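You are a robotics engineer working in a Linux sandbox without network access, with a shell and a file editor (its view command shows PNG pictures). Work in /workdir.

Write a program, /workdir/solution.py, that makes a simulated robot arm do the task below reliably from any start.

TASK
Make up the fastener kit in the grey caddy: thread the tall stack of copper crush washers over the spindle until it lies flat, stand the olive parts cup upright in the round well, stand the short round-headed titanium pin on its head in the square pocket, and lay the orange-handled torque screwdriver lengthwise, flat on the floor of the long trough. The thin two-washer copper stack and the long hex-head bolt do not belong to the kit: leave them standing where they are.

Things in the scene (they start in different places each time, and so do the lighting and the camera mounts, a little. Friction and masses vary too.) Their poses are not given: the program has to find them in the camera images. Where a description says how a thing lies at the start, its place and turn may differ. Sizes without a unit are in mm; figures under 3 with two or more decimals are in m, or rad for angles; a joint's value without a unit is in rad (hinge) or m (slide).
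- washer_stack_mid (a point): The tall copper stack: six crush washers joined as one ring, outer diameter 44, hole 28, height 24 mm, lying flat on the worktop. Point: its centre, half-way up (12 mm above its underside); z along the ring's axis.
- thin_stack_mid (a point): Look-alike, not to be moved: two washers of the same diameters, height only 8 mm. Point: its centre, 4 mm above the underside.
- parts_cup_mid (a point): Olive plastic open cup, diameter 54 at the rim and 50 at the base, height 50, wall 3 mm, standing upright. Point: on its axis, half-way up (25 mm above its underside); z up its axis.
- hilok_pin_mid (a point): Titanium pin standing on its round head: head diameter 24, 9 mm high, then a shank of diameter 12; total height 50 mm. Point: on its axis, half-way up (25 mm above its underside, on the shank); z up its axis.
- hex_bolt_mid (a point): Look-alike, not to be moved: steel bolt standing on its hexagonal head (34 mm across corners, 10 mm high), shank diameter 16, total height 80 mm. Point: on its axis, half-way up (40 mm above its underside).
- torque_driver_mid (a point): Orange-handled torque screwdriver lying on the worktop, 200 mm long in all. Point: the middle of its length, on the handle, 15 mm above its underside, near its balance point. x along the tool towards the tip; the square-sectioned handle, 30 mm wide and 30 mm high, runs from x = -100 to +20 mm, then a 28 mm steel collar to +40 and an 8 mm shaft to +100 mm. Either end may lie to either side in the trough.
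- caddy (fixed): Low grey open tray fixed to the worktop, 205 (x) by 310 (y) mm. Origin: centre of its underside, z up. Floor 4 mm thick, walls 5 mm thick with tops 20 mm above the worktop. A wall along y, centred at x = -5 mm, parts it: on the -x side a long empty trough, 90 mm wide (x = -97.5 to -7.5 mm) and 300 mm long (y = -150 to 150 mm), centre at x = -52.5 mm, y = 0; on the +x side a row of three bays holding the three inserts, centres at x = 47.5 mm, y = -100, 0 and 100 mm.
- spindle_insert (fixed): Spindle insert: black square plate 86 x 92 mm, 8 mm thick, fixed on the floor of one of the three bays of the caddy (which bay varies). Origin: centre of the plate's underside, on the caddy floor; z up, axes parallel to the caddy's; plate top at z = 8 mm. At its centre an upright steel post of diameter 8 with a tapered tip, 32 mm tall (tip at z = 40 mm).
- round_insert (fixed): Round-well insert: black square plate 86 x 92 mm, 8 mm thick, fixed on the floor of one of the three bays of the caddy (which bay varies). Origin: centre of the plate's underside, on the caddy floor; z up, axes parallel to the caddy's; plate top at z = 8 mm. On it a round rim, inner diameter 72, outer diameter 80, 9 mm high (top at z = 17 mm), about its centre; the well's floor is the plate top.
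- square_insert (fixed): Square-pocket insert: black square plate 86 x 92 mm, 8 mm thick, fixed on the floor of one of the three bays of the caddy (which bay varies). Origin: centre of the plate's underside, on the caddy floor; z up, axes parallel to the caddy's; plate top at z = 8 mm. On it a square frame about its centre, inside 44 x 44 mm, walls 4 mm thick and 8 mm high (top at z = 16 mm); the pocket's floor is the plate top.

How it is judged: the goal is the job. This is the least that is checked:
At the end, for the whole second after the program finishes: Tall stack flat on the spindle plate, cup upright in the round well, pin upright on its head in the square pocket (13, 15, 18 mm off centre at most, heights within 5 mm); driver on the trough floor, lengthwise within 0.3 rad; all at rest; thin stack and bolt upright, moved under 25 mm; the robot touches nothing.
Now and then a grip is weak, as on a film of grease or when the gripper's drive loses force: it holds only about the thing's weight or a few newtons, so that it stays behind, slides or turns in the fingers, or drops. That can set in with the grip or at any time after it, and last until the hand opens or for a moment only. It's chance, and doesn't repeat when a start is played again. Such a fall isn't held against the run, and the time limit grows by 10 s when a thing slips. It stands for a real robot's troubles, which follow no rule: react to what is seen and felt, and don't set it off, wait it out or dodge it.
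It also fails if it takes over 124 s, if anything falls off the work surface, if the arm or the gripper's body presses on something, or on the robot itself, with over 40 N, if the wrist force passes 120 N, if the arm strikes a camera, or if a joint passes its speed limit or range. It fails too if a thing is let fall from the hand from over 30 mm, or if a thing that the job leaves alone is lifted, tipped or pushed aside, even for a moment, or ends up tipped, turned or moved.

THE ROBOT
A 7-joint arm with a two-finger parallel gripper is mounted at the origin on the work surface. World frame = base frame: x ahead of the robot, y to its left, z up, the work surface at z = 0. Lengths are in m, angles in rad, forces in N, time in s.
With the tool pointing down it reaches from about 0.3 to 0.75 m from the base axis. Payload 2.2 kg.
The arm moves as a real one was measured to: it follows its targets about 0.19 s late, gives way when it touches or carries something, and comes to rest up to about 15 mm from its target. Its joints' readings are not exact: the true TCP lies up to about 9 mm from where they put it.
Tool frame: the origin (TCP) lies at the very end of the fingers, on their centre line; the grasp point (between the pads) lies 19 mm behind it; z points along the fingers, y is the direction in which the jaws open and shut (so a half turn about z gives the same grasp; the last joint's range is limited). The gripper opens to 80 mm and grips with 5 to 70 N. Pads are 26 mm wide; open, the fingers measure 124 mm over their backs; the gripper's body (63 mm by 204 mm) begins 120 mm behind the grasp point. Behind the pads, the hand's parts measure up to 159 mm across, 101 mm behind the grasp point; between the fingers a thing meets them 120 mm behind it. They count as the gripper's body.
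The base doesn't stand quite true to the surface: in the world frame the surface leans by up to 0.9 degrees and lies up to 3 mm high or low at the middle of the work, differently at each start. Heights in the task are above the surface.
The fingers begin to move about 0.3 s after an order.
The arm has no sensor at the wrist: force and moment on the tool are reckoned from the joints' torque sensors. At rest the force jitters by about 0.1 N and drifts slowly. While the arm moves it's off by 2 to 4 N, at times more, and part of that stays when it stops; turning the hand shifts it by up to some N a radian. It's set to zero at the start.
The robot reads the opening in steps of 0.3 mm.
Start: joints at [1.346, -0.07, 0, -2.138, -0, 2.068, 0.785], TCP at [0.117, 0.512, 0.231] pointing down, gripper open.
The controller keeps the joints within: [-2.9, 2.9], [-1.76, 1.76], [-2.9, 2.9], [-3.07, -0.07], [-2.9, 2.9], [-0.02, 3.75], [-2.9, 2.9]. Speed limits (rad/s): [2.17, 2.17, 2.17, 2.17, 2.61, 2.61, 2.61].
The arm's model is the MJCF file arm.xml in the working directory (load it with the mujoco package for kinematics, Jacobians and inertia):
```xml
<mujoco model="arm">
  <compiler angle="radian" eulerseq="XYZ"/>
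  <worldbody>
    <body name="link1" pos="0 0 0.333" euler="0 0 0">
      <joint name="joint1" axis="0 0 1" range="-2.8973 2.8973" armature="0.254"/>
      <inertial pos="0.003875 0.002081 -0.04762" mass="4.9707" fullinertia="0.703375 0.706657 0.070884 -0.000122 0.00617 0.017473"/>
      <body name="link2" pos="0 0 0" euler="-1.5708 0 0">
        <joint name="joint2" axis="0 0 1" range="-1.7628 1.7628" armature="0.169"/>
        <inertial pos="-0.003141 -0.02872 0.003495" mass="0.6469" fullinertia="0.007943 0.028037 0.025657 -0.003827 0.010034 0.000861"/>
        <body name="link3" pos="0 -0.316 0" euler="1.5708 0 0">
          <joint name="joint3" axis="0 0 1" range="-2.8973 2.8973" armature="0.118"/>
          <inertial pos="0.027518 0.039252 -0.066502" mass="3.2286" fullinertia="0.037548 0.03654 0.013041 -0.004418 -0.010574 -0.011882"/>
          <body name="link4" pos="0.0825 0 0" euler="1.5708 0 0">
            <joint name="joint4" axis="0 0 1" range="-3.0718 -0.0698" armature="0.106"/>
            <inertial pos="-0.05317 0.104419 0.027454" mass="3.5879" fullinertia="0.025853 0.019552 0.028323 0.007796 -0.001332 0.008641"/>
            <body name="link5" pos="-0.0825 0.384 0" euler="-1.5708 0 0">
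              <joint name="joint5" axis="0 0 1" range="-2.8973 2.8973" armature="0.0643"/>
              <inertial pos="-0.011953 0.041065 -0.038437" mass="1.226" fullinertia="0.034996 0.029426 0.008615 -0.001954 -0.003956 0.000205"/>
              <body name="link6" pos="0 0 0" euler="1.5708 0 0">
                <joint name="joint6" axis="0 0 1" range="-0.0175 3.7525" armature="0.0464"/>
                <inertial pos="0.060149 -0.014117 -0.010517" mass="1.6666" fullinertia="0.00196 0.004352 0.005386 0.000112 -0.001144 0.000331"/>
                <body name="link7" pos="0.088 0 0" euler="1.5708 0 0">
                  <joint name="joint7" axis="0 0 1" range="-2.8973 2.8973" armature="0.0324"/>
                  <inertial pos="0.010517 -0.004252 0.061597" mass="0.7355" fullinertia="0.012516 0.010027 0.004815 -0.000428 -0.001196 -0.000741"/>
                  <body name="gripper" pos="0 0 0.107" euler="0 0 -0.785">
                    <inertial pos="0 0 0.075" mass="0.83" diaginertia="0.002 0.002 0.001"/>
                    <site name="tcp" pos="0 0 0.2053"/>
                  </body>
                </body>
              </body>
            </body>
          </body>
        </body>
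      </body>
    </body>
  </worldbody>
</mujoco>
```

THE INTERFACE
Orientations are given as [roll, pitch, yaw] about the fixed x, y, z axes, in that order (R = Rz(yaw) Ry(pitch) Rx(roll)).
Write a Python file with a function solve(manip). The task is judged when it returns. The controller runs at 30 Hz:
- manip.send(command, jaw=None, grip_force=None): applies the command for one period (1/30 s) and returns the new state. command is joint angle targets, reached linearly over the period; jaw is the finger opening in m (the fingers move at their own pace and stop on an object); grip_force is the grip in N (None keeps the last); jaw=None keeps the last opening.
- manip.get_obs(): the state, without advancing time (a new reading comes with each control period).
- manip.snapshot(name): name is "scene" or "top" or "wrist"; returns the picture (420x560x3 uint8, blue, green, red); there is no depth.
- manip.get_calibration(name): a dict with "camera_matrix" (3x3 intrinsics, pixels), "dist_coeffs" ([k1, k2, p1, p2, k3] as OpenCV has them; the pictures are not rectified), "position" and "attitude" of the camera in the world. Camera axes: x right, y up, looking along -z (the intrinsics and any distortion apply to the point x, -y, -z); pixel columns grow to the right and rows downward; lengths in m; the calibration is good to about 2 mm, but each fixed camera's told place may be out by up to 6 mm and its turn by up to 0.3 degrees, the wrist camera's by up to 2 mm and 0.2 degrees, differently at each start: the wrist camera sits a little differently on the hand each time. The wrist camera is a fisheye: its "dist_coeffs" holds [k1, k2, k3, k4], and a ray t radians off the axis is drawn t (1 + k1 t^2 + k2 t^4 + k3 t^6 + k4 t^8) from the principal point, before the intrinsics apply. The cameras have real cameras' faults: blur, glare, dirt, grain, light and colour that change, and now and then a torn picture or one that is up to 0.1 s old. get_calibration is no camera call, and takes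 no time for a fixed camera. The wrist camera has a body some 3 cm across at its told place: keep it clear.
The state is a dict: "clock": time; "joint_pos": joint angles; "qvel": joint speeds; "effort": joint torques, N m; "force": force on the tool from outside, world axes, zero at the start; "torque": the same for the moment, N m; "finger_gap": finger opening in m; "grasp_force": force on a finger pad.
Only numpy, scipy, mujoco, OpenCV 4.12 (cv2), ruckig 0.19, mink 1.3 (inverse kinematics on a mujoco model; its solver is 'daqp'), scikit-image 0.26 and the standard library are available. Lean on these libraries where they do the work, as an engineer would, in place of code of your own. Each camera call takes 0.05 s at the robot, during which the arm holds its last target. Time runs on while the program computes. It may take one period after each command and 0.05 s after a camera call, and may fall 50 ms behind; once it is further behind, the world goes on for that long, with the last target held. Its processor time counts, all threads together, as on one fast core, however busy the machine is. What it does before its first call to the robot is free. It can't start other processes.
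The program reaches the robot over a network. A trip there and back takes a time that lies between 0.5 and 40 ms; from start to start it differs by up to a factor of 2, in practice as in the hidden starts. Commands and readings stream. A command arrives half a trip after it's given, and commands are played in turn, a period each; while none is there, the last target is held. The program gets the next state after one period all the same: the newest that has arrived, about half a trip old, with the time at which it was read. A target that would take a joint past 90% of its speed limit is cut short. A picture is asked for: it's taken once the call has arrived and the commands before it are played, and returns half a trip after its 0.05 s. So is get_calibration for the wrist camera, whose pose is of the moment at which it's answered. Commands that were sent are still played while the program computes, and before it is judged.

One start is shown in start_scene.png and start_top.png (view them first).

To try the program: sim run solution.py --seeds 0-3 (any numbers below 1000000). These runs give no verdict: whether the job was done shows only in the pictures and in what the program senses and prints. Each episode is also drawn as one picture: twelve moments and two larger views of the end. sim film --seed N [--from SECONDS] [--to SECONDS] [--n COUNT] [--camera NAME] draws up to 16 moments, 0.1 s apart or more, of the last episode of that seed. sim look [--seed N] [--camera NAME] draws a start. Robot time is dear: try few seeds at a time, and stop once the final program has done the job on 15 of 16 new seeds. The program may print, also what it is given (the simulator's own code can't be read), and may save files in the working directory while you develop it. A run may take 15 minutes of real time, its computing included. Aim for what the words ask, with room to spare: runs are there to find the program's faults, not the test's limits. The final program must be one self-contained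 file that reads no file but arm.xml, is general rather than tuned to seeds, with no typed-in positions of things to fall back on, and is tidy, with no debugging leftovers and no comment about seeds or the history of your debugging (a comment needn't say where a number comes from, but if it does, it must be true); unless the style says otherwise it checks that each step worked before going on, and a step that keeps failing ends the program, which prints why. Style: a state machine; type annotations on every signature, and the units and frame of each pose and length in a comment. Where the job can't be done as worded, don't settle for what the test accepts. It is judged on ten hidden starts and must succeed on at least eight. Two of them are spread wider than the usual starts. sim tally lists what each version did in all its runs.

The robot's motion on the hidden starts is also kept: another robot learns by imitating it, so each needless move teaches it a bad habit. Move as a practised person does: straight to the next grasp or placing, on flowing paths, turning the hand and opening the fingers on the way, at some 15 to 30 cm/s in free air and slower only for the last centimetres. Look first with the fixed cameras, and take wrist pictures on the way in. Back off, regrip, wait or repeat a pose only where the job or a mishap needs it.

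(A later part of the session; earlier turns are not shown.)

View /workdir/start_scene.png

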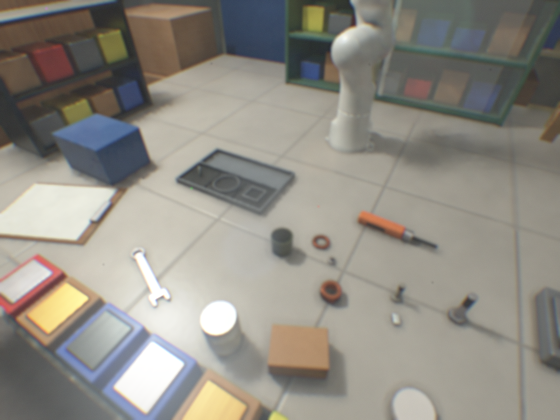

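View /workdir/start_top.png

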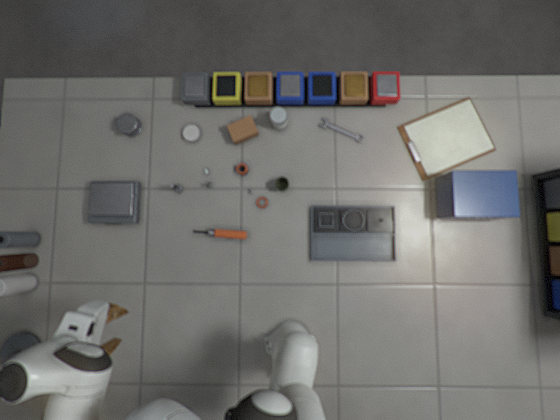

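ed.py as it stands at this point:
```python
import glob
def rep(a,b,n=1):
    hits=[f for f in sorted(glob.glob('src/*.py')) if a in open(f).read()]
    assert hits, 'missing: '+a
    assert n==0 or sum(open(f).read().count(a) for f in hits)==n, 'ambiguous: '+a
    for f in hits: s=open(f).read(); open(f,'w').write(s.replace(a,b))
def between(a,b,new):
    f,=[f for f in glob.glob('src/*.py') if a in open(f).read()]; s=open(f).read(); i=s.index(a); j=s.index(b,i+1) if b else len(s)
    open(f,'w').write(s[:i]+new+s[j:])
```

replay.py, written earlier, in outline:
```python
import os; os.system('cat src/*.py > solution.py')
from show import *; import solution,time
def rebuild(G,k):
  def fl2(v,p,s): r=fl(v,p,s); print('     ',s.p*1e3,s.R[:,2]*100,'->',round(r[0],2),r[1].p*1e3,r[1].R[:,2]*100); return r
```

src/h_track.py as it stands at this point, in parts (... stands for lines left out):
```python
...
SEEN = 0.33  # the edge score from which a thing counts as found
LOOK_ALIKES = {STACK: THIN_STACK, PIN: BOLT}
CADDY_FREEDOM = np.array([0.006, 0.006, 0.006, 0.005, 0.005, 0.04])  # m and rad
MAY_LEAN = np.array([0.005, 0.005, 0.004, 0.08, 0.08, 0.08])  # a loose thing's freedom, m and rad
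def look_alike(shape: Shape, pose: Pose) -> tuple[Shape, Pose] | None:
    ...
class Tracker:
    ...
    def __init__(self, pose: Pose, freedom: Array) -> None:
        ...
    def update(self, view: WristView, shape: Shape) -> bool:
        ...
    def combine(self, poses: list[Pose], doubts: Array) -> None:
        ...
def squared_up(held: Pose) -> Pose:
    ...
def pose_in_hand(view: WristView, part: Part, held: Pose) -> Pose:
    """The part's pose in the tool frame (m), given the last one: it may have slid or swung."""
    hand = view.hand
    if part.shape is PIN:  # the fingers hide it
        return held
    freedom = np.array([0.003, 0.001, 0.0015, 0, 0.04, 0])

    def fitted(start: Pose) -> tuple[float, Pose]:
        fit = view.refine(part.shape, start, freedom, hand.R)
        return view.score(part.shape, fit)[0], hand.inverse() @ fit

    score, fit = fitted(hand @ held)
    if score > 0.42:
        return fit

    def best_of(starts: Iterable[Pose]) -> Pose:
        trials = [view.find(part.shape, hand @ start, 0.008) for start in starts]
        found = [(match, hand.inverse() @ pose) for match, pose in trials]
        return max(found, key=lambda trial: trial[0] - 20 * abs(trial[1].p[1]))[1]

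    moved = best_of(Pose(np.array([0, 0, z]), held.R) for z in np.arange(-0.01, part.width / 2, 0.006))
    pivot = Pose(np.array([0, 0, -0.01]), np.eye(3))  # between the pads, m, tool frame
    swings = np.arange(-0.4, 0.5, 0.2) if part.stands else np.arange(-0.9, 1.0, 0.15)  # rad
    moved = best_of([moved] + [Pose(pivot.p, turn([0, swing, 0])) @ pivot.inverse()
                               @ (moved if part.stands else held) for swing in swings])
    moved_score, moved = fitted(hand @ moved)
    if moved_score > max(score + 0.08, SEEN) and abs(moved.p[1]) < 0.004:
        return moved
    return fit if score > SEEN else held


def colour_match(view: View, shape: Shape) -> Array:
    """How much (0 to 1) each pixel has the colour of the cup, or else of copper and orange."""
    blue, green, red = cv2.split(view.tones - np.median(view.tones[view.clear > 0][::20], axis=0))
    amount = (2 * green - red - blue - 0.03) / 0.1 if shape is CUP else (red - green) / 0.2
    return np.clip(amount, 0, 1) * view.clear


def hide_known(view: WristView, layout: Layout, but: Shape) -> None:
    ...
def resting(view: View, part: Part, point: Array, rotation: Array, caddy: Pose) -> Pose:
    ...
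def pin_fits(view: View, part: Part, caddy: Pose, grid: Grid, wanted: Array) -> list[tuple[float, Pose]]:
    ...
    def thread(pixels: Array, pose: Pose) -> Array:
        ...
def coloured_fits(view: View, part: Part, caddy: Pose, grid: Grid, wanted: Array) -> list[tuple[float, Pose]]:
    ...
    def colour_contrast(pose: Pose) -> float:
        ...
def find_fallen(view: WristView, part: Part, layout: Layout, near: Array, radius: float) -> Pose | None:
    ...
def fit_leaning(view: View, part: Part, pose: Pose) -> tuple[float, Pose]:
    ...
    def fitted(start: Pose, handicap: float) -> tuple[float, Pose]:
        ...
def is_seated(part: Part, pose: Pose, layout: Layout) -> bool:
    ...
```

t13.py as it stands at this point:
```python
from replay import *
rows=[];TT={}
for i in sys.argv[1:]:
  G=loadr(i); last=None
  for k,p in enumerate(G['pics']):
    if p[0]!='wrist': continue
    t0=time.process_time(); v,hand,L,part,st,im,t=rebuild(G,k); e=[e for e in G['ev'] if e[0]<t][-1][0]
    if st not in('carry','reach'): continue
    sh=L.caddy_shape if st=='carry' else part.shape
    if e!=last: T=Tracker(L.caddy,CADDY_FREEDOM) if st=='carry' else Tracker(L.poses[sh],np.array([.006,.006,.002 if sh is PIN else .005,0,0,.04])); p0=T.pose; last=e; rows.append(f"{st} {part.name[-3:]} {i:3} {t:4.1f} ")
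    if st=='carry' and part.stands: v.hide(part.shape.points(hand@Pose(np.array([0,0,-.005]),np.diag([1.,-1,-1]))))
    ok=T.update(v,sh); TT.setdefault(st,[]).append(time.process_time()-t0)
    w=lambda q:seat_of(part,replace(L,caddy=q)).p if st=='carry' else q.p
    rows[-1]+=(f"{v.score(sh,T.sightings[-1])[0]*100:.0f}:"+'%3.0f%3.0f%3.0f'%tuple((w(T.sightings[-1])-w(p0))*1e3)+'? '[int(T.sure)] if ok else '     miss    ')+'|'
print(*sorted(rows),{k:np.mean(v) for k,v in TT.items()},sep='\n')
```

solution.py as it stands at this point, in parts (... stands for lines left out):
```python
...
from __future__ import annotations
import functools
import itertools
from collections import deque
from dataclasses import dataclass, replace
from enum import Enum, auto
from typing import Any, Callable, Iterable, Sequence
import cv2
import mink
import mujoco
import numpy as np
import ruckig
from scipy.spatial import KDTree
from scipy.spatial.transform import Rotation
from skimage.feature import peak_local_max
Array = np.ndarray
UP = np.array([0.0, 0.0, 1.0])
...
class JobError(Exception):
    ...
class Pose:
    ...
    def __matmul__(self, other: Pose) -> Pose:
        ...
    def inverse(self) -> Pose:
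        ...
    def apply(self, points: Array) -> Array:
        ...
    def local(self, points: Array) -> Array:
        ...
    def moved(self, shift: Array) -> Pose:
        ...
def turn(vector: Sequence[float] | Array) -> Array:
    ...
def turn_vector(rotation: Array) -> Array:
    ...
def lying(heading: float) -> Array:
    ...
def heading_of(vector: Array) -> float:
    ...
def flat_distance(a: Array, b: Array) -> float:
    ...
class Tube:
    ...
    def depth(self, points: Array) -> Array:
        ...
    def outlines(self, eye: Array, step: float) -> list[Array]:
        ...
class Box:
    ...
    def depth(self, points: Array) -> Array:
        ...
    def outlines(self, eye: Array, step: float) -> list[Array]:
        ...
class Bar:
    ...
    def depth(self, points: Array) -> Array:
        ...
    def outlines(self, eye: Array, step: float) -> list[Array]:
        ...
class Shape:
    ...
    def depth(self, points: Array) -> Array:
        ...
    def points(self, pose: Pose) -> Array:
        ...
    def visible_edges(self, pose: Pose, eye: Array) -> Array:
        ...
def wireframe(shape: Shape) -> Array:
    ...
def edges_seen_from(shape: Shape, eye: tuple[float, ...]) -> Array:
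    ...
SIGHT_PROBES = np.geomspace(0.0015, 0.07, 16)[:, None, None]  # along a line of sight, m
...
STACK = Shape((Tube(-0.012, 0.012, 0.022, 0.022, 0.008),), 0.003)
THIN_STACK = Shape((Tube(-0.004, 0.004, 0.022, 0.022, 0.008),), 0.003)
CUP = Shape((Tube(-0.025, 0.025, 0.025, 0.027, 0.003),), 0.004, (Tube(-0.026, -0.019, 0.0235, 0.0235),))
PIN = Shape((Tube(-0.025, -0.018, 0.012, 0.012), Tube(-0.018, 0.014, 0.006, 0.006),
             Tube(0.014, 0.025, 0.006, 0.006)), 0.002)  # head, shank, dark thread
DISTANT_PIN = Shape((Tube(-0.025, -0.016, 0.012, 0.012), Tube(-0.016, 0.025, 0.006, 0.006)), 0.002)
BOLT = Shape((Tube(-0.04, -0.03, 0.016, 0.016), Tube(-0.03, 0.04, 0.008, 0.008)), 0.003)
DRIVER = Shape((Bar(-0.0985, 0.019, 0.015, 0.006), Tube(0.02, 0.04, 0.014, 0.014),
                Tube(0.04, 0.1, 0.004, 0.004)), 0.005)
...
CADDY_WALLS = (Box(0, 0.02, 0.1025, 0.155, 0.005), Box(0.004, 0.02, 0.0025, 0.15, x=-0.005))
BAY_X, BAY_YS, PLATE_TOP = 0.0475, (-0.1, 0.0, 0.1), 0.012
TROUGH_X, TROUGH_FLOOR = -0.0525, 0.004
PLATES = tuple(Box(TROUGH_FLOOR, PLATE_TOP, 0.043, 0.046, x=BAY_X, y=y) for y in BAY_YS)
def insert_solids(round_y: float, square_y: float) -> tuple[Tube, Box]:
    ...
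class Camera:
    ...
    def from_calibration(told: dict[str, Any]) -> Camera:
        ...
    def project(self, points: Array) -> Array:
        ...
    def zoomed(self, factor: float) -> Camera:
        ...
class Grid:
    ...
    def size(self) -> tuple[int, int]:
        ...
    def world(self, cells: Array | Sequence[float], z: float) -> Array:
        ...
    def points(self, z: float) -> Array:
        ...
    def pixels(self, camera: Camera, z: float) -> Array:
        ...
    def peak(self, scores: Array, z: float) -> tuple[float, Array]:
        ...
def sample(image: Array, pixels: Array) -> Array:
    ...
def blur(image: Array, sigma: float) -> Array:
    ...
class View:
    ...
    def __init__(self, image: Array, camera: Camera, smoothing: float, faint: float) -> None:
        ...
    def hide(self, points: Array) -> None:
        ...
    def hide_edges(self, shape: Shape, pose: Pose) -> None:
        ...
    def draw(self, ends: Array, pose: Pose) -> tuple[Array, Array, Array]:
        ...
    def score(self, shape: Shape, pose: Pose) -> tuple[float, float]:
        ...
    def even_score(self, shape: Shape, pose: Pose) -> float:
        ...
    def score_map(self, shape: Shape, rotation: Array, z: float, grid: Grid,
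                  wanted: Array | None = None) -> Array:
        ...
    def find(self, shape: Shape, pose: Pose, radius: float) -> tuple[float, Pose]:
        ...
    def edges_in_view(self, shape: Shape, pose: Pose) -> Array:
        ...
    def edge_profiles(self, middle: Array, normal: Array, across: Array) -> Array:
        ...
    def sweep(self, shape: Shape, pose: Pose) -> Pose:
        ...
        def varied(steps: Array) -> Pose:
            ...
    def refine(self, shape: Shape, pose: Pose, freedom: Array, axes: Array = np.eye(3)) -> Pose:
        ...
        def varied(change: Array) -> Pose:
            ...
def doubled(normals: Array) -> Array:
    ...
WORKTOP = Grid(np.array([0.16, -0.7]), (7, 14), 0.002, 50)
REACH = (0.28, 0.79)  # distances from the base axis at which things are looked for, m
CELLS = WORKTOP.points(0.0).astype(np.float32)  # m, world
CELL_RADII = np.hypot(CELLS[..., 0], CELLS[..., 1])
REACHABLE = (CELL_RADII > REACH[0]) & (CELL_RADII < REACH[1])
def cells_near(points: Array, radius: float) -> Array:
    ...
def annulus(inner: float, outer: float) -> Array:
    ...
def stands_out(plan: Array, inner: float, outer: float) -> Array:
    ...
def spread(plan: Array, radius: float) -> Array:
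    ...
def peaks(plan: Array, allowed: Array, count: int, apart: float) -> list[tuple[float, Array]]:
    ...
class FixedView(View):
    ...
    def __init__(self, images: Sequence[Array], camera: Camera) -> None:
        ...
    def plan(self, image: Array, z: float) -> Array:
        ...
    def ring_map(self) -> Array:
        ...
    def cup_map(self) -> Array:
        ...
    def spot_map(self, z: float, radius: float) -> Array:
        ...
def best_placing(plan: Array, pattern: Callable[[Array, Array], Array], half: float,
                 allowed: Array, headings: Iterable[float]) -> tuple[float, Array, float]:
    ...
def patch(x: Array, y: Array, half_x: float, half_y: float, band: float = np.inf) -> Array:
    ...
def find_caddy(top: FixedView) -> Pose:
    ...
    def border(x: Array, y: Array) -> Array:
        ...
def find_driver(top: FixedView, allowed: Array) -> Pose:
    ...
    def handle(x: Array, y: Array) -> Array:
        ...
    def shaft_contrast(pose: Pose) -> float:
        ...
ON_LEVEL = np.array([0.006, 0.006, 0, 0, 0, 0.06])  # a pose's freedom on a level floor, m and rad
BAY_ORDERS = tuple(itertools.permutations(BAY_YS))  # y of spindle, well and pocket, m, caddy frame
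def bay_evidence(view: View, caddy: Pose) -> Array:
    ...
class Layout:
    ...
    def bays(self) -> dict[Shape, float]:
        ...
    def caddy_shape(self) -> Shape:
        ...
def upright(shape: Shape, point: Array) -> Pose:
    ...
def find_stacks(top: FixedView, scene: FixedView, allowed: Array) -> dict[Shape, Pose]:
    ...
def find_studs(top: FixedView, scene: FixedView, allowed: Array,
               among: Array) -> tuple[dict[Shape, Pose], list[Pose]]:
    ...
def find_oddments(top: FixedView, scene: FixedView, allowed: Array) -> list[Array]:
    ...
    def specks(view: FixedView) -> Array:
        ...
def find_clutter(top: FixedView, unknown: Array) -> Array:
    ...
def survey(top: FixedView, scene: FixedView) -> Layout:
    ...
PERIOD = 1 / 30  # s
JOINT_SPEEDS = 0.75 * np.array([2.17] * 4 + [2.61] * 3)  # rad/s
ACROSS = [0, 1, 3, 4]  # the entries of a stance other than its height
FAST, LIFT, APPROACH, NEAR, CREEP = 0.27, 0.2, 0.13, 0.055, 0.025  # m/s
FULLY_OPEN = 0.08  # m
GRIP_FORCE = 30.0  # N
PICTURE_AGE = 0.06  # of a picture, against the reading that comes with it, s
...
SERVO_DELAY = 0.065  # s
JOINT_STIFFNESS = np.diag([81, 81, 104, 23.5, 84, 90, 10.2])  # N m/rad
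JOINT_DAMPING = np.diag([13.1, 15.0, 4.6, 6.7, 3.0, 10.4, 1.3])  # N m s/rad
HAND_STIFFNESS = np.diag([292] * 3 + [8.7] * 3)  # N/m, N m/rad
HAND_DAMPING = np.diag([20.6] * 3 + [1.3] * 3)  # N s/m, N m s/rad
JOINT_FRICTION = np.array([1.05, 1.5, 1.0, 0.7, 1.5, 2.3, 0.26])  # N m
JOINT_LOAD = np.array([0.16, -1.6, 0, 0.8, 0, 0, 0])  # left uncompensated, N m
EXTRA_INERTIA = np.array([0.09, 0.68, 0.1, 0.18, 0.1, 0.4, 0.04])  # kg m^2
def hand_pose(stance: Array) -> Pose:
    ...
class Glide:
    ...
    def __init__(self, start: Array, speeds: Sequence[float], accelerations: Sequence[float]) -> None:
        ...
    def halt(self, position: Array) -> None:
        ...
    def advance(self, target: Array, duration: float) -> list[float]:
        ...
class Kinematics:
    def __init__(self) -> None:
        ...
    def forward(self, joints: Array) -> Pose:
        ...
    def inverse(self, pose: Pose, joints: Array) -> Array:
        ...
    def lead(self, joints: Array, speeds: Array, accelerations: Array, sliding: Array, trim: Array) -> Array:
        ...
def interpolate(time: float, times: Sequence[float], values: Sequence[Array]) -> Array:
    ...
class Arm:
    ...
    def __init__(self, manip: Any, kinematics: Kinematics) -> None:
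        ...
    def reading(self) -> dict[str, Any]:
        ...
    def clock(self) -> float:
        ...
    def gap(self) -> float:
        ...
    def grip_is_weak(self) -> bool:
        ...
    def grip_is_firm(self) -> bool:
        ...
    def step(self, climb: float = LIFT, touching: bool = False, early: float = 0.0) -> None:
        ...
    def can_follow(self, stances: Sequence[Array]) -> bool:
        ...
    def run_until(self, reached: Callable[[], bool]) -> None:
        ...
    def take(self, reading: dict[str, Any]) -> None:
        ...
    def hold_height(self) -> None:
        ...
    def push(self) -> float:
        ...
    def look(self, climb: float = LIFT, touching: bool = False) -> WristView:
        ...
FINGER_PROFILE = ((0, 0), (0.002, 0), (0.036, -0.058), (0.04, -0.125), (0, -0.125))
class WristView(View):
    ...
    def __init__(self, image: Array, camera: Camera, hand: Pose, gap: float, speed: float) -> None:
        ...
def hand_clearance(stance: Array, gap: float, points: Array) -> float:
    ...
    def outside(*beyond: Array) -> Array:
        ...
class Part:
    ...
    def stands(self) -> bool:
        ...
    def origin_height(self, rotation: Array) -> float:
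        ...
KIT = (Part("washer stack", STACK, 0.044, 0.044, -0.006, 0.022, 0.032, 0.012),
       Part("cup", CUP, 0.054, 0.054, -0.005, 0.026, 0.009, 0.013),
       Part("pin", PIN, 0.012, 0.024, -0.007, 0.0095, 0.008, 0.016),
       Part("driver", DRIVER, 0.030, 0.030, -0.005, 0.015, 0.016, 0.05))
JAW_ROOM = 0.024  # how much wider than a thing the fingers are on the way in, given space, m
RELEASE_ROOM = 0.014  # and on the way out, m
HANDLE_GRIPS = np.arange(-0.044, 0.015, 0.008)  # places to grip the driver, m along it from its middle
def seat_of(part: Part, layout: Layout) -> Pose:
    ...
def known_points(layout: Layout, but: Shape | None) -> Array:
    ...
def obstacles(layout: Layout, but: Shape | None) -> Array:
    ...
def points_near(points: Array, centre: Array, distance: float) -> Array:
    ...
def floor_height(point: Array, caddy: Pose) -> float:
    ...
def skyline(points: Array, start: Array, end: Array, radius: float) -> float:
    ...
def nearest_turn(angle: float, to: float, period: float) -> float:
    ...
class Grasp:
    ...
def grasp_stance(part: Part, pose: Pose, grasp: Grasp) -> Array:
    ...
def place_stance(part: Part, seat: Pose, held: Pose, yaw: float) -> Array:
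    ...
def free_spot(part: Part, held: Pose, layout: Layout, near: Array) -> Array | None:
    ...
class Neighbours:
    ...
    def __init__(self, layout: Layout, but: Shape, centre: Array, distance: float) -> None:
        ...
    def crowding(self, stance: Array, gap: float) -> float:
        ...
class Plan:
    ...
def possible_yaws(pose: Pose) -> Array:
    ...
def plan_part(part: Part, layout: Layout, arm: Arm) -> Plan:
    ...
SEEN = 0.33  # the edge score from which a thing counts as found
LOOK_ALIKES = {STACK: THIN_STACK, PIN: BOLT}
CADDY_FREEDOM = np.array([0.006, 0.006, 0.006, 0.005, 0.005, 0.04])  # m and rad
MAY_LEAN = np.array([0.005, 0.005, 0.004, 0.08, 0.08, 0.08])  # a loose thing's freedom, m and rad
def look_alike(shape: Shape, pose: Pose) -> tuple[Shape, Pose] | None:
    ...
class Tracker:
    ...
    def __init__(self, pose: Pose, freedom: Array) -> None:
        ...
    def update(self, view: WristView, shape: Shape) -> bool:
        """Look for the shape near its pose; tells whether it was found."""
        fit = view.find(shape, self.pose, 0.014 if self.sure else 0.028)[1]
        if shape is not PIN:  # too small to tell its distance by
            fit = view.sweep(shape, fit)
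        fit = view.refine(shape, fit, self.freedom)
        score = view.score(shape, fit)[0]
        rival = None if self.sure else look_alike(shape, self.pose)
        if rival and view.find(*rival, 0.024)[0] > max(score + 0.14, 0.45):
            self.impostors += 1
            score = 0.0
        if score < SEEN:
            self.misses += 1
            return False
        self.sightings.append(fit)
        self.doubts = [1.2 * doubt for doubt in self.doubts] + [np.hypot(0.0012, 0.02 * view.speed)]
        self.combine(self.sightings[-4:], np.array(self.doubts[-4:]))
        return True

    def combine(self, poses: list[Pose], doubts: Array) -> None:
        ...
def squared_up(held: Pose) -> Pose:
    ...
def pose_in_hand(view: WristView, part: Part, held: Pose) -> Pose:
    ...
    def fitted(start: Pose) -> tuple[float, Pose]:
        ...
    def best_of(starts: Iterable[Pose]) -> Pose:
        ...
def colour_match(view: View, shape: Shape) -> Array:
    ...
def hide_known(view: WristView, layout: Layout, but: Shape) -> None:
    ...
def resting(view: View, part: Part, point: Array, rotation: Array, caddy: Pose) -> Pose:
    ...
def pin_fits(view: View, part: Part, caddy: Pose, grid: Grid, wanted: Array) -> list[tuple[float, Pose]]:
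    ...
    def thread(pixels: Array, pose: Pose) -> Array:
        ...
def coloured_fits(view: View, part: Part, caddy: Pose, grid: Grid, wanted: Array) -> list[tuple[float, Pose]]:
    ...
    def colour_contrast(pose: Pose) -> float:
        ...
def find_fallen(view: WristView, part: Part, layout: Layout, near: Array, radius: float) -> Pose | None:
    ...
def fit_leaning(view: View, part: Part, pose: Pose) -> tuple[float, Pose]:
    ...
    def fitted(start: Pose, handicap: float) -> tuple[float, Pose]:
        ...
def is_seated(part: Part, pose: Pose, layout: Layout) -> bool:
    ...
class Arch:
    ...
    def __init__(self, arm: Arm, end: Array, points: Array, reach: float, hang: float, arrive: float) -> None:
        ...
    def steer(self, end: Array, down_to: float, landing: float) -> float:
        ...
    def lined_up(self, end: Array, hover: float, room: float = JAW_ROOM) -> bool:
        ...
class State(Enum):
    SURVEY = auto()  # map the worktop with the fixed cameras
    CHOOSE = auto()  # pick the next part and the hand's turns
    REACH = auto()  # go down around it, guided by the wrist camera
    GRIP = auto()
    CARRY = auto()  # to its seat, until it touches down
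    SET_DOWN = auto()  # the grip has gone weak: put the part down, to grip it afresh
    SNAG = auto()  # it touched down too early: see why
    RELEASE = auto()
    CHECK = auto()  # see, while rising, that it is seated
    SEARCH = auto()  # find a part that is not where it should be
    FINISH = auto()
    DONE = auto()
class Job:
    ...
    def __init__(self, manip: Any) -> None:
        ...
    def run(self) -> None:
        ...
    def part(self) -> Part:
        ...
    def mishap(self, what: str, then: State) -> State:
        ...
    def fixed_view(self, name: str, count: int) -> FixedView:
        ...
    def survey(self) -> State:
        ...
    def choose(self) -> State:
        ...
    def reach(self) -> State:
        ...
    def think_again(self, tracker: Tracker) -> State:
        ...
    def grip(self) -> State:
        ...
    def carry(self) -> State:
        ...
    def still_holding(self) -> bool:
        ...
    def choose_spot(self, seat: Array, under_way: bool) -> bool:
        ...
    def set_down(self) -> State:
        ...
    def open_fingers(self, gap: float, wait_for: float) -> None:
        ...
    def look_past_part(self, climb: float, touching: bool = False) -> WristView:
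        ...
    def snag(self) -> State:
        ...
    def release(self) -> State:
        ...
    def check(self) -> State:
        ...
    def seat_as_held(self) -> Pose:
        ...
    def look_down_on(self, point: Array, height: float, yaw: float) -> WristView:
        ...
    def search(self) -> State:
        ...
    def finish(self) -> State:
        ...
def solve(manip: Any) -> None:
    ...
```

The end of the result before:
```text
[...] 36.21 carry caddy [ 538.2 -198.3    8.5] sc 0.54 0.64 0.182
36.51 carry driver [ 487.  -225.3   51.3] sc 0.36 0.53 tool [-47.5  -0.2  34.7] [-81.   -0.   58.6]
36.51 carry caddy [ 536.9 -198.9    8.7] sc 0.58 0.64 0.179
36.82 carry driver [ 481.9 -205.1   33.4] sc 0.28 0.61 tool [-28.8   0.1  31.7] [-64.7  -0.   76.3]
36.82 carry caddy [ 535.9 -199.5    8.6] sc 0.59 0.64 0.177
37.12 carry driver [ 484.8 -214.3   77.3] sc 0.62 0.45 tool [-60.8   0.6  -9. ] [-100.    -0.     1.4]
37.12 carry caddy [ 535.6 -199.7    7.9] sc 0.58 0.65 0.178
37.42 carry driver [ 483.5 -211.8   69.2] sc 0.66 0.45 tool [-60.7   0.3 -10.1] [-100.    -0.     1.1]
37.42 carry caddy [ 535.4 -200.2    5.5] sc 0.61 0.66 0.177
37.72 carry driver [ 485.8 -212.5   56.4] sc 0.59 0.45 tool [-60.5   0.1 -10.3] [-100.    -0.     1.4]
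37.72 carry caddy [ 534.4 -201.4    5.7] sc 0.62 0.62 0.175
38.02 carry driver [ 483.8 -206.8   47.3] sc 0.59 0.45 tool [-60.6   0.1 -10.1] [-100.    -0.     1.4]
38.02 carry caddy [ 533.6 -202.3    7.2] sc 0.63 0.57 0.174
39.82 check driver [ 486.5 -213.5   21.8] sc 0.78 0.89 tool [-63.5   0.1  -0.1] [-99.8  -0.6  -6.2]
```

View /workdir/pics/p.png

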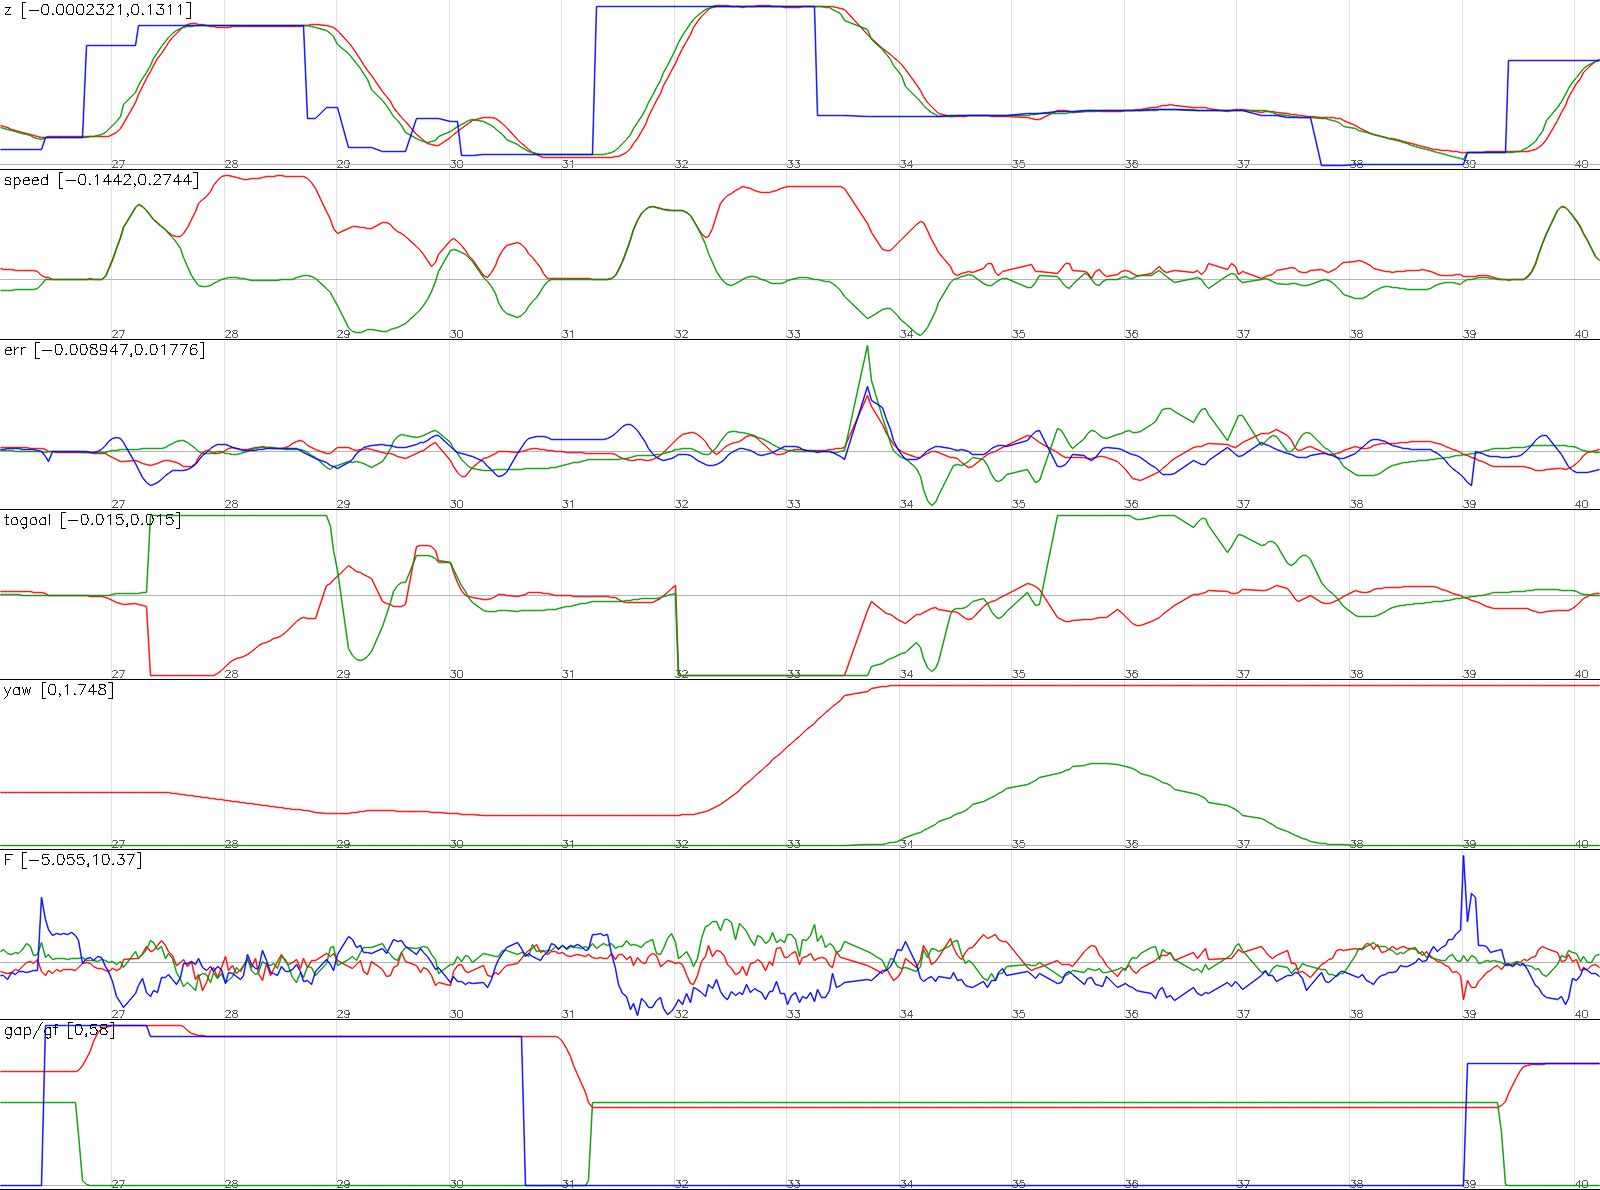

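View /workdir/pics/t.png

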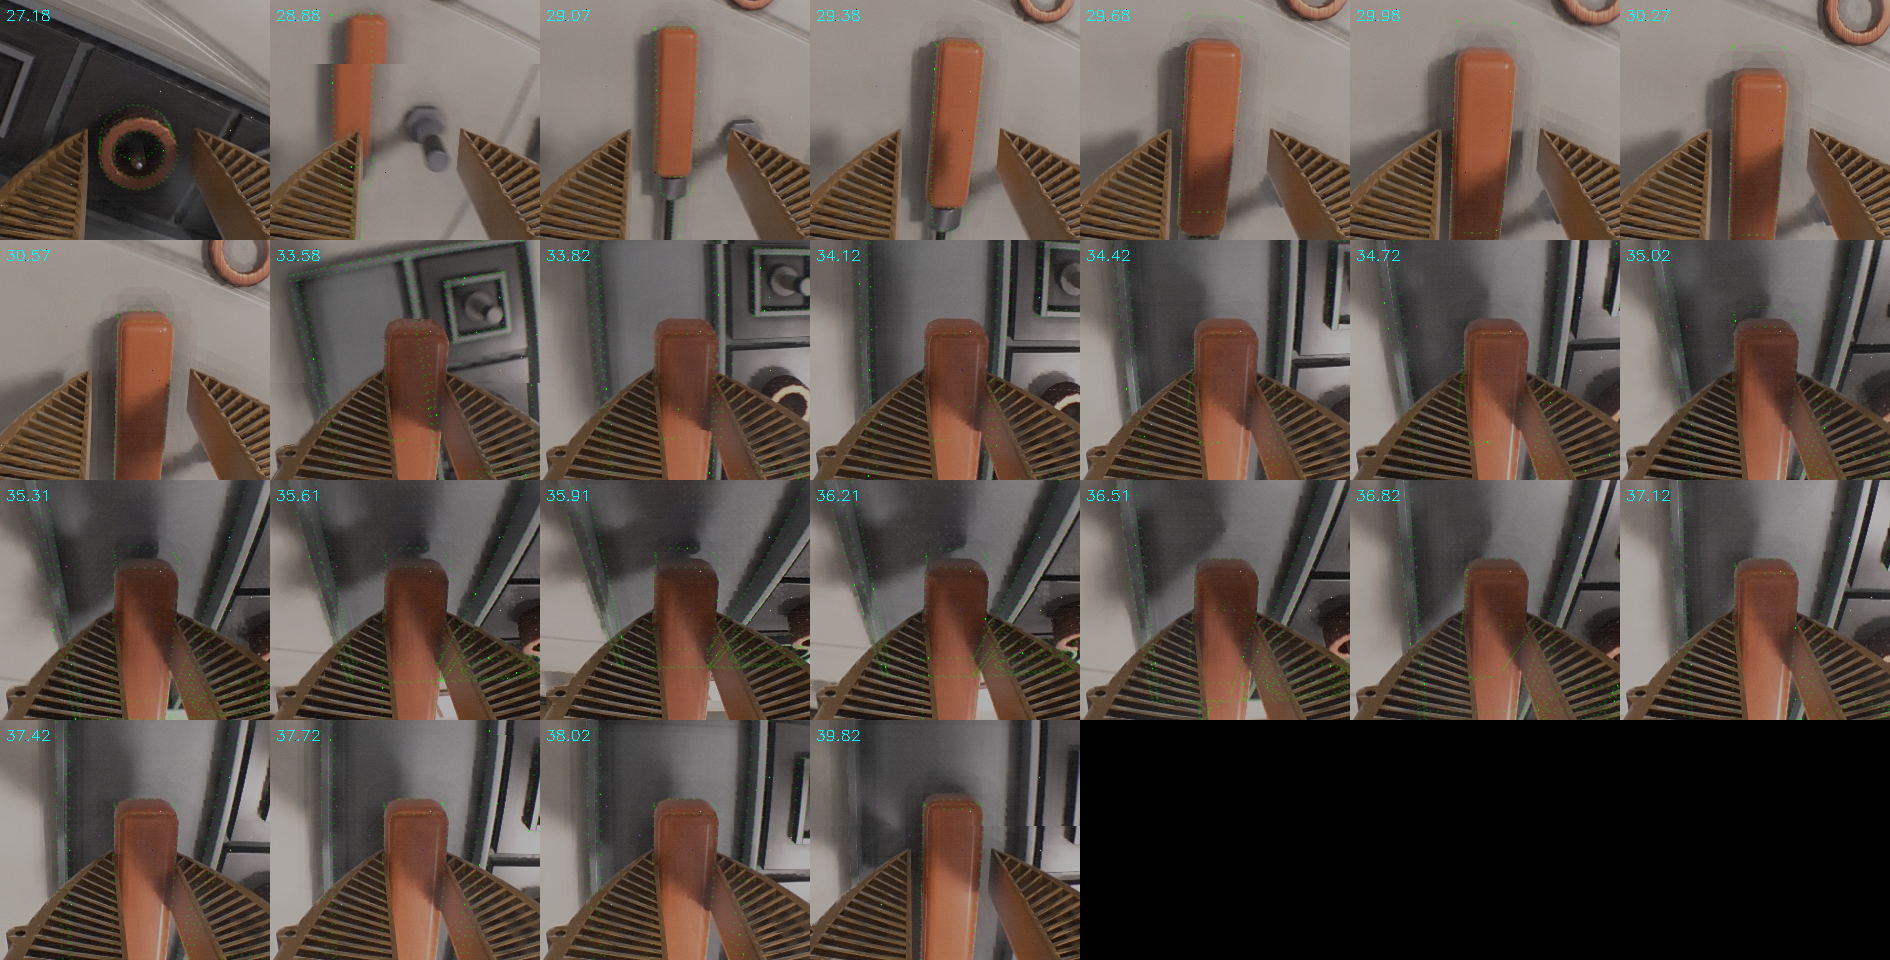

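```bash
cd /workdir && export OPENBLAS_NUM_THREADS=1; for s in 3 10 14 17; do cp data/r$s.pkl data/ri$s.pkl; done; ALL="2 4 5 h9 h10 h11 h12 h13 h14 h15 h16 i3 i10 i14 i17"; python t13.py $ALL | grep "reach ver"; python - <<'E'
from ed import *
rep('''        if shape is not PIN:  # too small''','''        if shape is DRIVER:  # its ends tell where it is only once its long edges fit
            fit = view.find(shape, view.refine(shape, view.sweep(shape, fit), self.freedom), 0.028)[1]
        if shape is not PIN:  # too small''')
E
echo; python t13.py $ALL | grep -e "reach ver" -e np.fl
```

```text
reach ver 2   19.6 36: -6 -2 -6?|44: -5 -2 -3 |38: -5 -0  2 |
reach ver 4   22.1 65:  5  8 -7?|70:  5 -1 -3 |75:  4  3-12 |86:  4  1  1 |83:  6  0  3 |86:  4  1 -1 |
reach ver 5   20.2 69:  4 -5 -2?|70:  5 -4  1 |74:  5 -2  0 |67: -2  1 -4 |
reach ver h10 18.9 65:  5 -3  3?|54: -1  1  4 |71: -0 -5  0 |62:  2  2 -3 |
reach ver h11 20.9 52: 10 -4 -6?|69: 10 -3-11 |73:  8 -0 -8 |
reach ver h12 20.2 68:  2 -8 -4?|70:  2 -9  4 |72:  2 -8  4 |63:  2 -5 -2 |
reach ver h13 20.2 68:  3 -9  6?|72:  2 -9  1 |79:  1 -6  3 |
reach ver h14 28.2 58:  9-14  1?|65:  8-12  3 |73:  7 -9  2 |75:  7 -9  3 |
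reach ver h15 20.8 66:  7 -9  5?|59:  5 -5 -2 |82:  5 -8  1 |84:  4 -6  0 |
reach ver h16 30.0 44:  5 -2  3?|63:  5  0  1 |69:  4  2  2 |
reach ver h9  28.2 73:  0 -6  0?|80:  0 -5  2 |79: -1 -2  1 |
reach ver i10  2.8 65:  1  1  9?|66:  1  0  8 |80:  1  0  8 |
reach ver i14 28.9 40:  7 -7  9?|42: 10-15  2 |41:  5-15 -3 |57: 22 -5 -2 |54: 21 -4 -2 |57: 20 -3 -1 |73:  6 -9 -2 |
reach ver i17 21.3 70: 16-12  9?|72: 15-10  9 |76: 12-10  6 |78: 14 -7  6 |
reach ver i3  20.3 56:  7  8  3?|76:  4  4 -1 |73:  3  5  2 |

reach ver 2   19.6 40: -4 -2 -2?|66: -6 -4 -2 |65: -7 -2  2 |
reach ver 4   22.1 65:  6  8 -5?|70:  5 -1 -3 |75:  4  3-12 |86:  4  1  1 |82:  7  0  3 |86:  4  1 -1 |
reach ver 5   20.2 69:  4 -5 -3?|70:  5 -4  1 |74:  5 -2  0 |67: -1  1 -3 |
reach ver h10 18.9 65:  5 -3  3?|54: -1  1  4 |73: -0 -4  1 |80: -0 -2  3 |
reach ver h11 20.9 51: 10 -4 -5?|69: 10 -3-11 |73:  8 -0 -8 |
reach ver h12 20.2 68:  2 -8 -4?|70:  2 -9  4 |72:  2 -8  4 |66:  4 -5 -8 |
reach ver h13 20.2 68:  3 -9  6?|74:  3 -8  3 |79:  1 -6  3 |
reach ver h14 28.2 58:  9-14  1?|70:  5-14 -5 |78:  4-11 -1 |80:  4-10 -1 |
reach ver h15 20.8 66:  7 -9  5?|59:  5 -5 -2 |82:  5 -8  0 |84:  4 -6  0 |
reach ver h16 30.0 44:  5 -2  3?|63:  5  0  0 |69:  4  2  2 |
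reach ver h9  28.2 74:  0 -6  0?|80:  0 -5  1 |79: -1 -2  1 |
reach ver i10  2.8 65:  1  1  9?|66:  1  0  8 |80:  1  0  8 |
reach ver i14 28.9 40:  7 -7  6?|42: 10-15  2 |72:  4-11 -3 |74:  4-10  0 |73:  3-10 -1 |75:  3 -9  1 |73:  6 -9 -2 |
reach ver i17 21.3 70: 16-12  9?|72: 15-10 10 |76: 13 -7 10 |78: 14 -7  6 |
reach ver i3  20.3 56:  7  9 -1?|76:  4  4 -1 |73:  3  5  2 |
{'reach': np.float64(0.028503370222689076), 'carry': np.float64(0.05676257012448126)}
```

```bash
cd /workdir && export OPENBLAS_NUM_THREADS=1; grep -c "its ends tell" src/h_track.py; python - <<'E'
from ed import *
between('    def best_of(starts','def colour_match','''    def best_of(starts: Iterable[Pose], radius: float) -> tuple[float, Pose]:
        trials = [view.find(part.shape, hand @ start, radius) for start in starts]
        return fitted(max(trials, key=lambda trial: trial[0] - 20 * abs(hand.local(trial[1].p)[1]))[1])

    depths = np.arange(-0.01, part.width / 2, 0.006 if part.stands else 0.009)  # m, tool frame
    slid = best_of([Pose(np.array([held.p[0], 0, z]), held.R) for z in depths], 0.008 if part.stands else 0.02)
    if slid[0] < 0.5:
        pivot = Pose(np.array([0, 0, -0.01]), np.eye(3))  # between the pads, m, tool frame
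        swings = np.arange(-0.4, 0.5, 0.2) if part.stands else np.arange(-0.9, 1.0, 0.15)  # rad
        swung = best_of([Pose(pivot.p, turn([0, swing, 0])) @ pivot.inverse()
                         @ (slid[1] if part.stands else held) for swing in swings], 0.008)
        if swung[0] > max(slid[0] + 0.05, SEEN if part.stands else 0.53):
            slid = swung
    if slid[0] > max(score + 0.08, SEEN) and abs(slid[1].p[1]) < 0.004:
        return slid[1]
    return fit if score > SEEN else held


''')
rep('    if score > 0.42:\n','    if score > (0.42 if part.stands else 0.5):\n')
E
cat > t17.py <<'E'
from replay import *
rows=[]
for i in sys.argv[2:]:
  G=loadr(i); last=None
  for k,p in enumerate(G['pics']):
    if p[0]!='wrist' or [e for e in G['ev'] if e[0]<p[2]['clock']][-1][1]!='carry': continue
    v,hand,L,part,st,im,t=rebuild(G,k); e=[e for e in G['ev'] if e[0]<t][-1][0]
    if part.shape is PIN: continue
    if e!=last:
        s=min(G['steps'],key=lambda s:abs(s[2]['clock']-e)); held=squared_up(Pose(*fk(s[2]['joint_pos'])).inverse()@L.poses[part.shape]); last=e; rows.append(f"{part.name[-3:]} {i:3} ")
        if sys.argv[1]=='1': held=held.moved(UP*.009) if part.stands else Pose(UP*-.01,turn([0,.45,0]))@held.moved(UP*.01)
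    t0=time.process_time(); held=pose_in_hand(v,part,held); t0=time.process_time()-t0
    rows[-1]+=f"{v.score(part.shape,hand@held)[0]*100:.0f}:"+'%3.0f%3.0f%3.0f'%tuple(held.p*1e3)+f" {(held.R[0,2] if part.stands else held.R[2,2]):5.2f} {t0*1e3:3.0f}ms|"
print(*[r[:150] for r in sorted(rows)],sep='\n')
E
ALL="2 4 5 h9 h10 h11 h12 h13 h14 h15 h16 i3 i10 i14 i17"; python t17.py 0 $ALL; echo; python t17.py 1 h10 h11 h13 i3 i10 i14 i17
```

```text
1
ack 2   50: -4  0 -3  0.01   4ms|56: -5  0 -0  0.02   4ms|65: -6  0  0  0.02   3ms|63: -6  1  2  0.02   3ms|
ack 4   70: -6  0 -4  0.03   4ms|61: -6  0 -4  0.02   4ms|65: -6  0 -4  0.01   3ms|63: -6  0 -4 -0.00   3ms|62: -6  0 -4  0.00   3ms|
ack 5   38: -2  0 -3 -0.00  51ms|52: -3  0 -1  0.01   3ms|55: -3  1 -1  0.01   3ms|54: -2  1 -2 -0.00   4ms|
ack h10 57:  3 -1 -4  0.03   4ms|59:  3 -1 -4  0.04   2ms|58:  3 -1 -5  0.03   3ms|59:  3 -1 -4  0.03   3ms|59:  2 -1 -4  0.03   3ms|
ack h11 53:  2  1 -4 -0.01   3ms|52:  2  1 -5  0.00   2ms|58:  2  1 -4  0.03   3ms|
ack h12 59:  1 -0 -6  0.02   3ms|58:  0 -0 -5  0.03   3ms|63:  1  0 -6  0.02   2ms|59:  0 -0 -6  0.00   2ms|
ack h12 61:  1  0 -6  0.03   2ms|59:  0  0 -5  0.03   2ms|57:  0  0 -5  0.03   2ms|63:  1 -0 -6  0.02   2ms|58:  1 -0 -7  0.01   2ms|
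ack h13 48: -1  1 -3  0.04   3ms|54: -1  1 -3  0.05   2ms|65: -1  1 -4  0.05   2ms|
ack h14 64:  3  1 -1  0.07  27ms|63:  3  1 -2  0.07   3ms|63:  3  0 -3  0.07   3ms|55:  3  0 -3  0.07   3ms|
ack h15 50:  4 -2 -3 -0.03  42ms|56:  4 -2 -4 -0.03   3ms|59:  4 -2 -5 -0.03   3ms|50:  4 -2 -4 -0.02   3ms|
ack h16 79: -3  0 -4  0.01   3ms|66: -3  0 -4  0.02   3ms|64: -3 -0 -4  0.01   3ms|61: -3  0 -3  0.01   3ms|
ack h9  49:  7  0 -6  0.01  54ms|52:  5  1 -3  0.05   4ms|55:  5  1 -2  0.06   3ms|59:  5  1 -2  0.04   5ms|58:  5  1 -2  0.03   3ms|
ack i10 64: -1 -1 -5  0.04   3ms|68: -1 -1 -5  0.04   3ms|70: -1 -1 -5  0.04   3ms|68: -1 -1 -4  0.03   3ms|
ack i14 51: -4  1 -1  0.00   2ms|56: -4  1 -1 -0.00   3ms|57: -4  1 -1 -0.00   3ms|52: -4  1 -2  0.00   3ms|
ack i17 54:  1  0 -3  0.03   6ms|57:  1  0 -1  0.05   3ms|55:  0  0 -1  0.04   4ms|57:  1 -0 -2  0.02   4ms|
ack i3  48: -1  1 -4  0.02   3ms|48: -1  1 -5  0.04   3ms|60: -1  1 -5  0.04   2ms|54: -1  0 -5  0.01   3ms|
cup 2   71:  4  0 -5 -0.01   3ms|69:  4  0 -5 -0.00   2ms|69:  4  0 -5 -0.00   2ms|70:  4  0 -5 -0.00   2ms|
cup 4   66:  2 -0 -4  0.02   2ms|69:  2 -0 -3  0.01   3ms|76:  2 -0 -4  0.01   3ms|
cup 5   55:  1  1 -3 -0.06   4ms|61:  1  1 -3 -0.06   3ms|62:  2  1 -4 -0.06   3ms|
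cup h10 60:  1 -1 -3 -0.05   3ms|62:  1 -1 -3 -0.06   2ms|64:  1 -1 -3 -0.05   2ms|
cup h11 62:  3  1 -6  0.02   2ms|62:  3  0 -7  0.01   3ms|57:  4  0 -8 -0.00   2ms|56:  4  0 -7  0.01   2ms|
cup h12 59:  2 -0 -7  0.01   2ms|61:  2 -0 -8 -0.00   2ms|63:  2 -0 -8  0.00   2ms|
cup h13 65:  2  1 -8  0.02   3ms|66:  3  1 -8  0.02   2ms|70:  3  1 -9  0.02   3ms|
cup h14 63: -1  0 -7  0.03   6ms|67: -1  0 -7  0.03   3ms|64: -1  0 -6  0.03   4ms|62: -1  0 -7  0.03   3ms|
cup h15 58: -2 -2 -4 -0.01   3ms|67: -1 -2 -4 -0.02   2ms|70: -1 -2 -4 -0.02   2ms|71: -2 -2 -4 -0.02   3ms|72: -1 -2 -4 -0.02   3ms|
cup h16 52: -1 -0 -4  0.02   3ms|52: -1 -0 -4  0.01   3ms|51: -1 -0 -4  0.01   2ms|
cup h9  68: -1  0 -4  0.02   4ms|66: -1  1 -4  0.02   3ms|69: -1  1 -4  0.02   3ms|
cup i10 62: -1 -1 -1 -0.05   3ms|64: -1 -1 -1 -0.05   3ms|66: -1 -1 -1 -0.05   3ms|
cup i14 57:  3  1 -6  0.01   2ms|63:  3  0 -6 -0.01   2ms|60:  3  1 -5  0.00   2ms|
cup i17 63:  1 -0 -5 -0.01   3ms|62:  2 -0 -6 -0.01   3ms|64:  2 -0 -6 -0.00   4ms|
cup i3  63:  2 -0 -7 -0.02   3ms|66:  1  0 -6 -0.00   2ms|70:  1  0 -6  0.00   3ms|
ver 2   58:  4  2 -6 -0.07   6ms|64:  3  2 -7 -0.06   3ms|60:  4  2 -8 -0.06   3ms|68:  5  1-10 -0.09   4ms|
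ver 4   82: -5  0-11  0.04   5ms|84: -5  0-11  0.04   2ms|84: -5  0-10  0.04   3ms|74: -6  1 -9  0.03   2ms|
ver 5   83: -3  1-12 -0.01   6ms|83: -2  1-12 -0.03   3ms|74: -2  1-13  0.02   3ms|66: -2  1-12 -0.02   3ms|75: -2  1-12 -0.02   3ms|
ver h10 73: -8 -2  6 -0.01   4ms|76: -8 -2  7 -0.01   2ms|76: -9 -2  8 -0.02   2ms|75: -8 -1  7 -0.00   3ms|
ver h11 64:  0  2 -5 -0.08   2ms|72: -1  2 -2 -0.07   4ms|64: -2  2 -2 -0.06   3ms|68: -1  2 -3 -0.06   2ms|
ver h12 67:  5 -0 -4  0.02   2ms|75:  4 -0 -4  0.03   2ms|76:  5 -1 -4  0.03   2ms|79:  5 -1 -5  0.03   3ms|
ver h13 74:  9  2 -4 -0.02   2ms|75:  9  2 -4 -0.02   2ms|77:  9  2 -5 -0.02   2ms|74: 10  1 -5 -0.04   2ms|74: 10  1 -5 -0.04   2ms|71:  9  1 -6 -0.0
ver h14 67: -4  0 -8  0.02   4ms|61: -4  0 -8  0.05   3ms|69: -4  0 -8  0.02   5ms|73: -4  0 -6  0.01   4ms|
ver h15 71: -6 -1 -5  0.02   2ms|73: -6 -1 -5  0.02   3ms|74: -6 -2 -6  0.02   3ms|81: -6 -2 -6  0.03   3ms|
ver h16 73:  3  0 -5 -0.02   3ms|72:  3  0 -4 -0.02   3ms|73:  3  0 -5 -0.02   3ms|72:  3  0 -6 -0.00   3ms|
ver h9  68:  6  1 -4  0.01   4ms|78:  6  1 -3  0.02   3ms|78:  6  1 -3  0.02   3ms|75:  7  1 -5  0.01   4ms|
ver i10 81: -3 -2 -5 -0.03   2ms|82: -4 -2 -3 -0.04   3ms|82: -3 -2 -4 -0.04   2ms|
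ver i14 59:-62  1 -7  0.01  25ms|70:-61  1 -9  0.02   3ms|79:-60  1-10  0.01   2ms|63:-61  0-10  0.01   2ms|63:-60  0-10  0.02   2ms|61:-60  0-11  0.0
ver i17 69: -4 -1 -7  0.01   2ms|68: -4 -0 -6 -0.00   3ms|74: -4 -0 -6 -0.00   2ms|78: -4 -0 -7  0.00   3ms|
ver i3  81: -6  0 -3 -0.01   2ms|69: -6 -0 -3 -0.02   2ms|71: -6 -0 -4  0.03   2ms|73: -6 -0 -4  0.03   3ms|

ack h10 57:  2 -0 -3  0.04   4ms|59:  3 -1 -4  0.04   3ms|58:  3 -1 -5  0.03   3ms|59:  3 -1 -4  0.03   3ms|59:  2 -1 -4  0.03   3ms|
ack h11 50:  1  1 -2  0.01   4ms|54:  2  1 -4  0.03   4ms|59:  3  1 -4  0.04   3ms|
ack h13 46: -2  1 -1  0.05   4ms|53: -1  2 -3  0.06   4ms|64: -1  1 -4  0.06   3ms|
ack i10 60: -2 -1 -2  0.04   3ms|66: -1 -1 -4  0.05   3ms|70: -1 -1 -5  0.04   3ms|68: -1 -1 -4  0.03   3ms|
ack i14 52: -5  1  1  0.01  24ms|56: -4  1 -0  0.00   3ms|57: -4  1 -1  0.00   3ms|52: -4  1 -2  0.01   3ms|
ack i17 54:  1  0 -1  0.04   3ms|57:  0  0 -0  0.05   3ms|55:  0  0 -1  0.04   3ms|57:  1 -0 -2  0.02   3ms|
ack i3  45: -2  1 -2  0.02   3ms|48: -1  1 -4  0.04   3ms|60: -1  1 -5  0.03   2ms|54: -1  0 -5  0.01   3ms|
cup h10 49:  1 -1  1  0.01   4ms|69:  3 -1 -7  0.02   4ms|73:  3 -2 -7  0.02   3ms|
cup h11 49:  1  1  2 -0.01   2ms|53:  1  1  2 -0.00   2ms|47:  2  2  1 -0.01   3ms|43:  2  2 -4  0.01   2ms|
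cup h13 48: -0  2  1  0.00   4ms|67:  3  1 -8  0.02   4ms|70:  3  1 -9  0.02   4ms|
cup i10 68:  0 -2 -5  0.02   3ms|70:  1 -1 -5  0.02   3ms|74:  1 -2 -5  0.02   3ms|
cup i14 55:  2  1 -3  0.01   4ms|62:  3  0 -6 -0.01   3ms|60:  3  1 -5  0.00   3ms|
cup i17 59:  1 -0 -4 -0.01   3ms|62:  2 -0 -6 -0.01   2ms|64:  2 -0 -6 -0.00   2ms|
cup i3  45:  1  0  1 -0.05   4ms|65:  1  0 -5  0.00   3ms|70:  1  0 -6  0.00   3ms|
ver h10 80:-12 -1  9  0.01 121ms|82:-12 -1 10  0.01   4ms|80:-12 -1 10 -0.00   4ms|80:-11 -1  9  0.01   2ms|
ver h11 69:  0  1 -6 -0.09 113ms|72: -1  2 -3 -0.07   5ms|62:  1  1 -6 -0.09   3ms|67:  0  1 -7 -0.08   4ms|
ver h13 73:  9  2 -5 -0.03 102ms|75:  9  2 -5 -0.02   4ms|77:  9  2 -5 -0.02   3ms|74: 10  1 -5 -0.04   3ms|74: 10  1 -5 -0.04   4ms|71:  9  1 -6 -0.0
ver i10 80: -4 -2 -4 -0.05  99ms|82: -4 -2 -3 -0.04   2ms|82: -3 -2 -4 -0.04   2ms|
ver i14 19:-39  0 12  0.43  92ms|44:-57 -1 -9  0.39  76ms|45:-57 -1-11  0.38  87ms|62:-51 -1-36 -0.06  81ms|34:-48 -1-32  0.05 100ms|55:-61  0 -8  0.0
ver i17 69: -4 -1 -7  0.01 104ms|68: -4 -0 -6 -0.00   2ms|74: -4 -0 -6 -0.00   2ms|78: -4 -0 -7  0.00   2ms|
ver i3  80: -7  0 -3 -0.01 125ms|70: -6 -0 -3 -0.02   2ms|71: -6 -0 -4  0.03   2ms|73: -6 -0 -4  0.03   2ms|
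```

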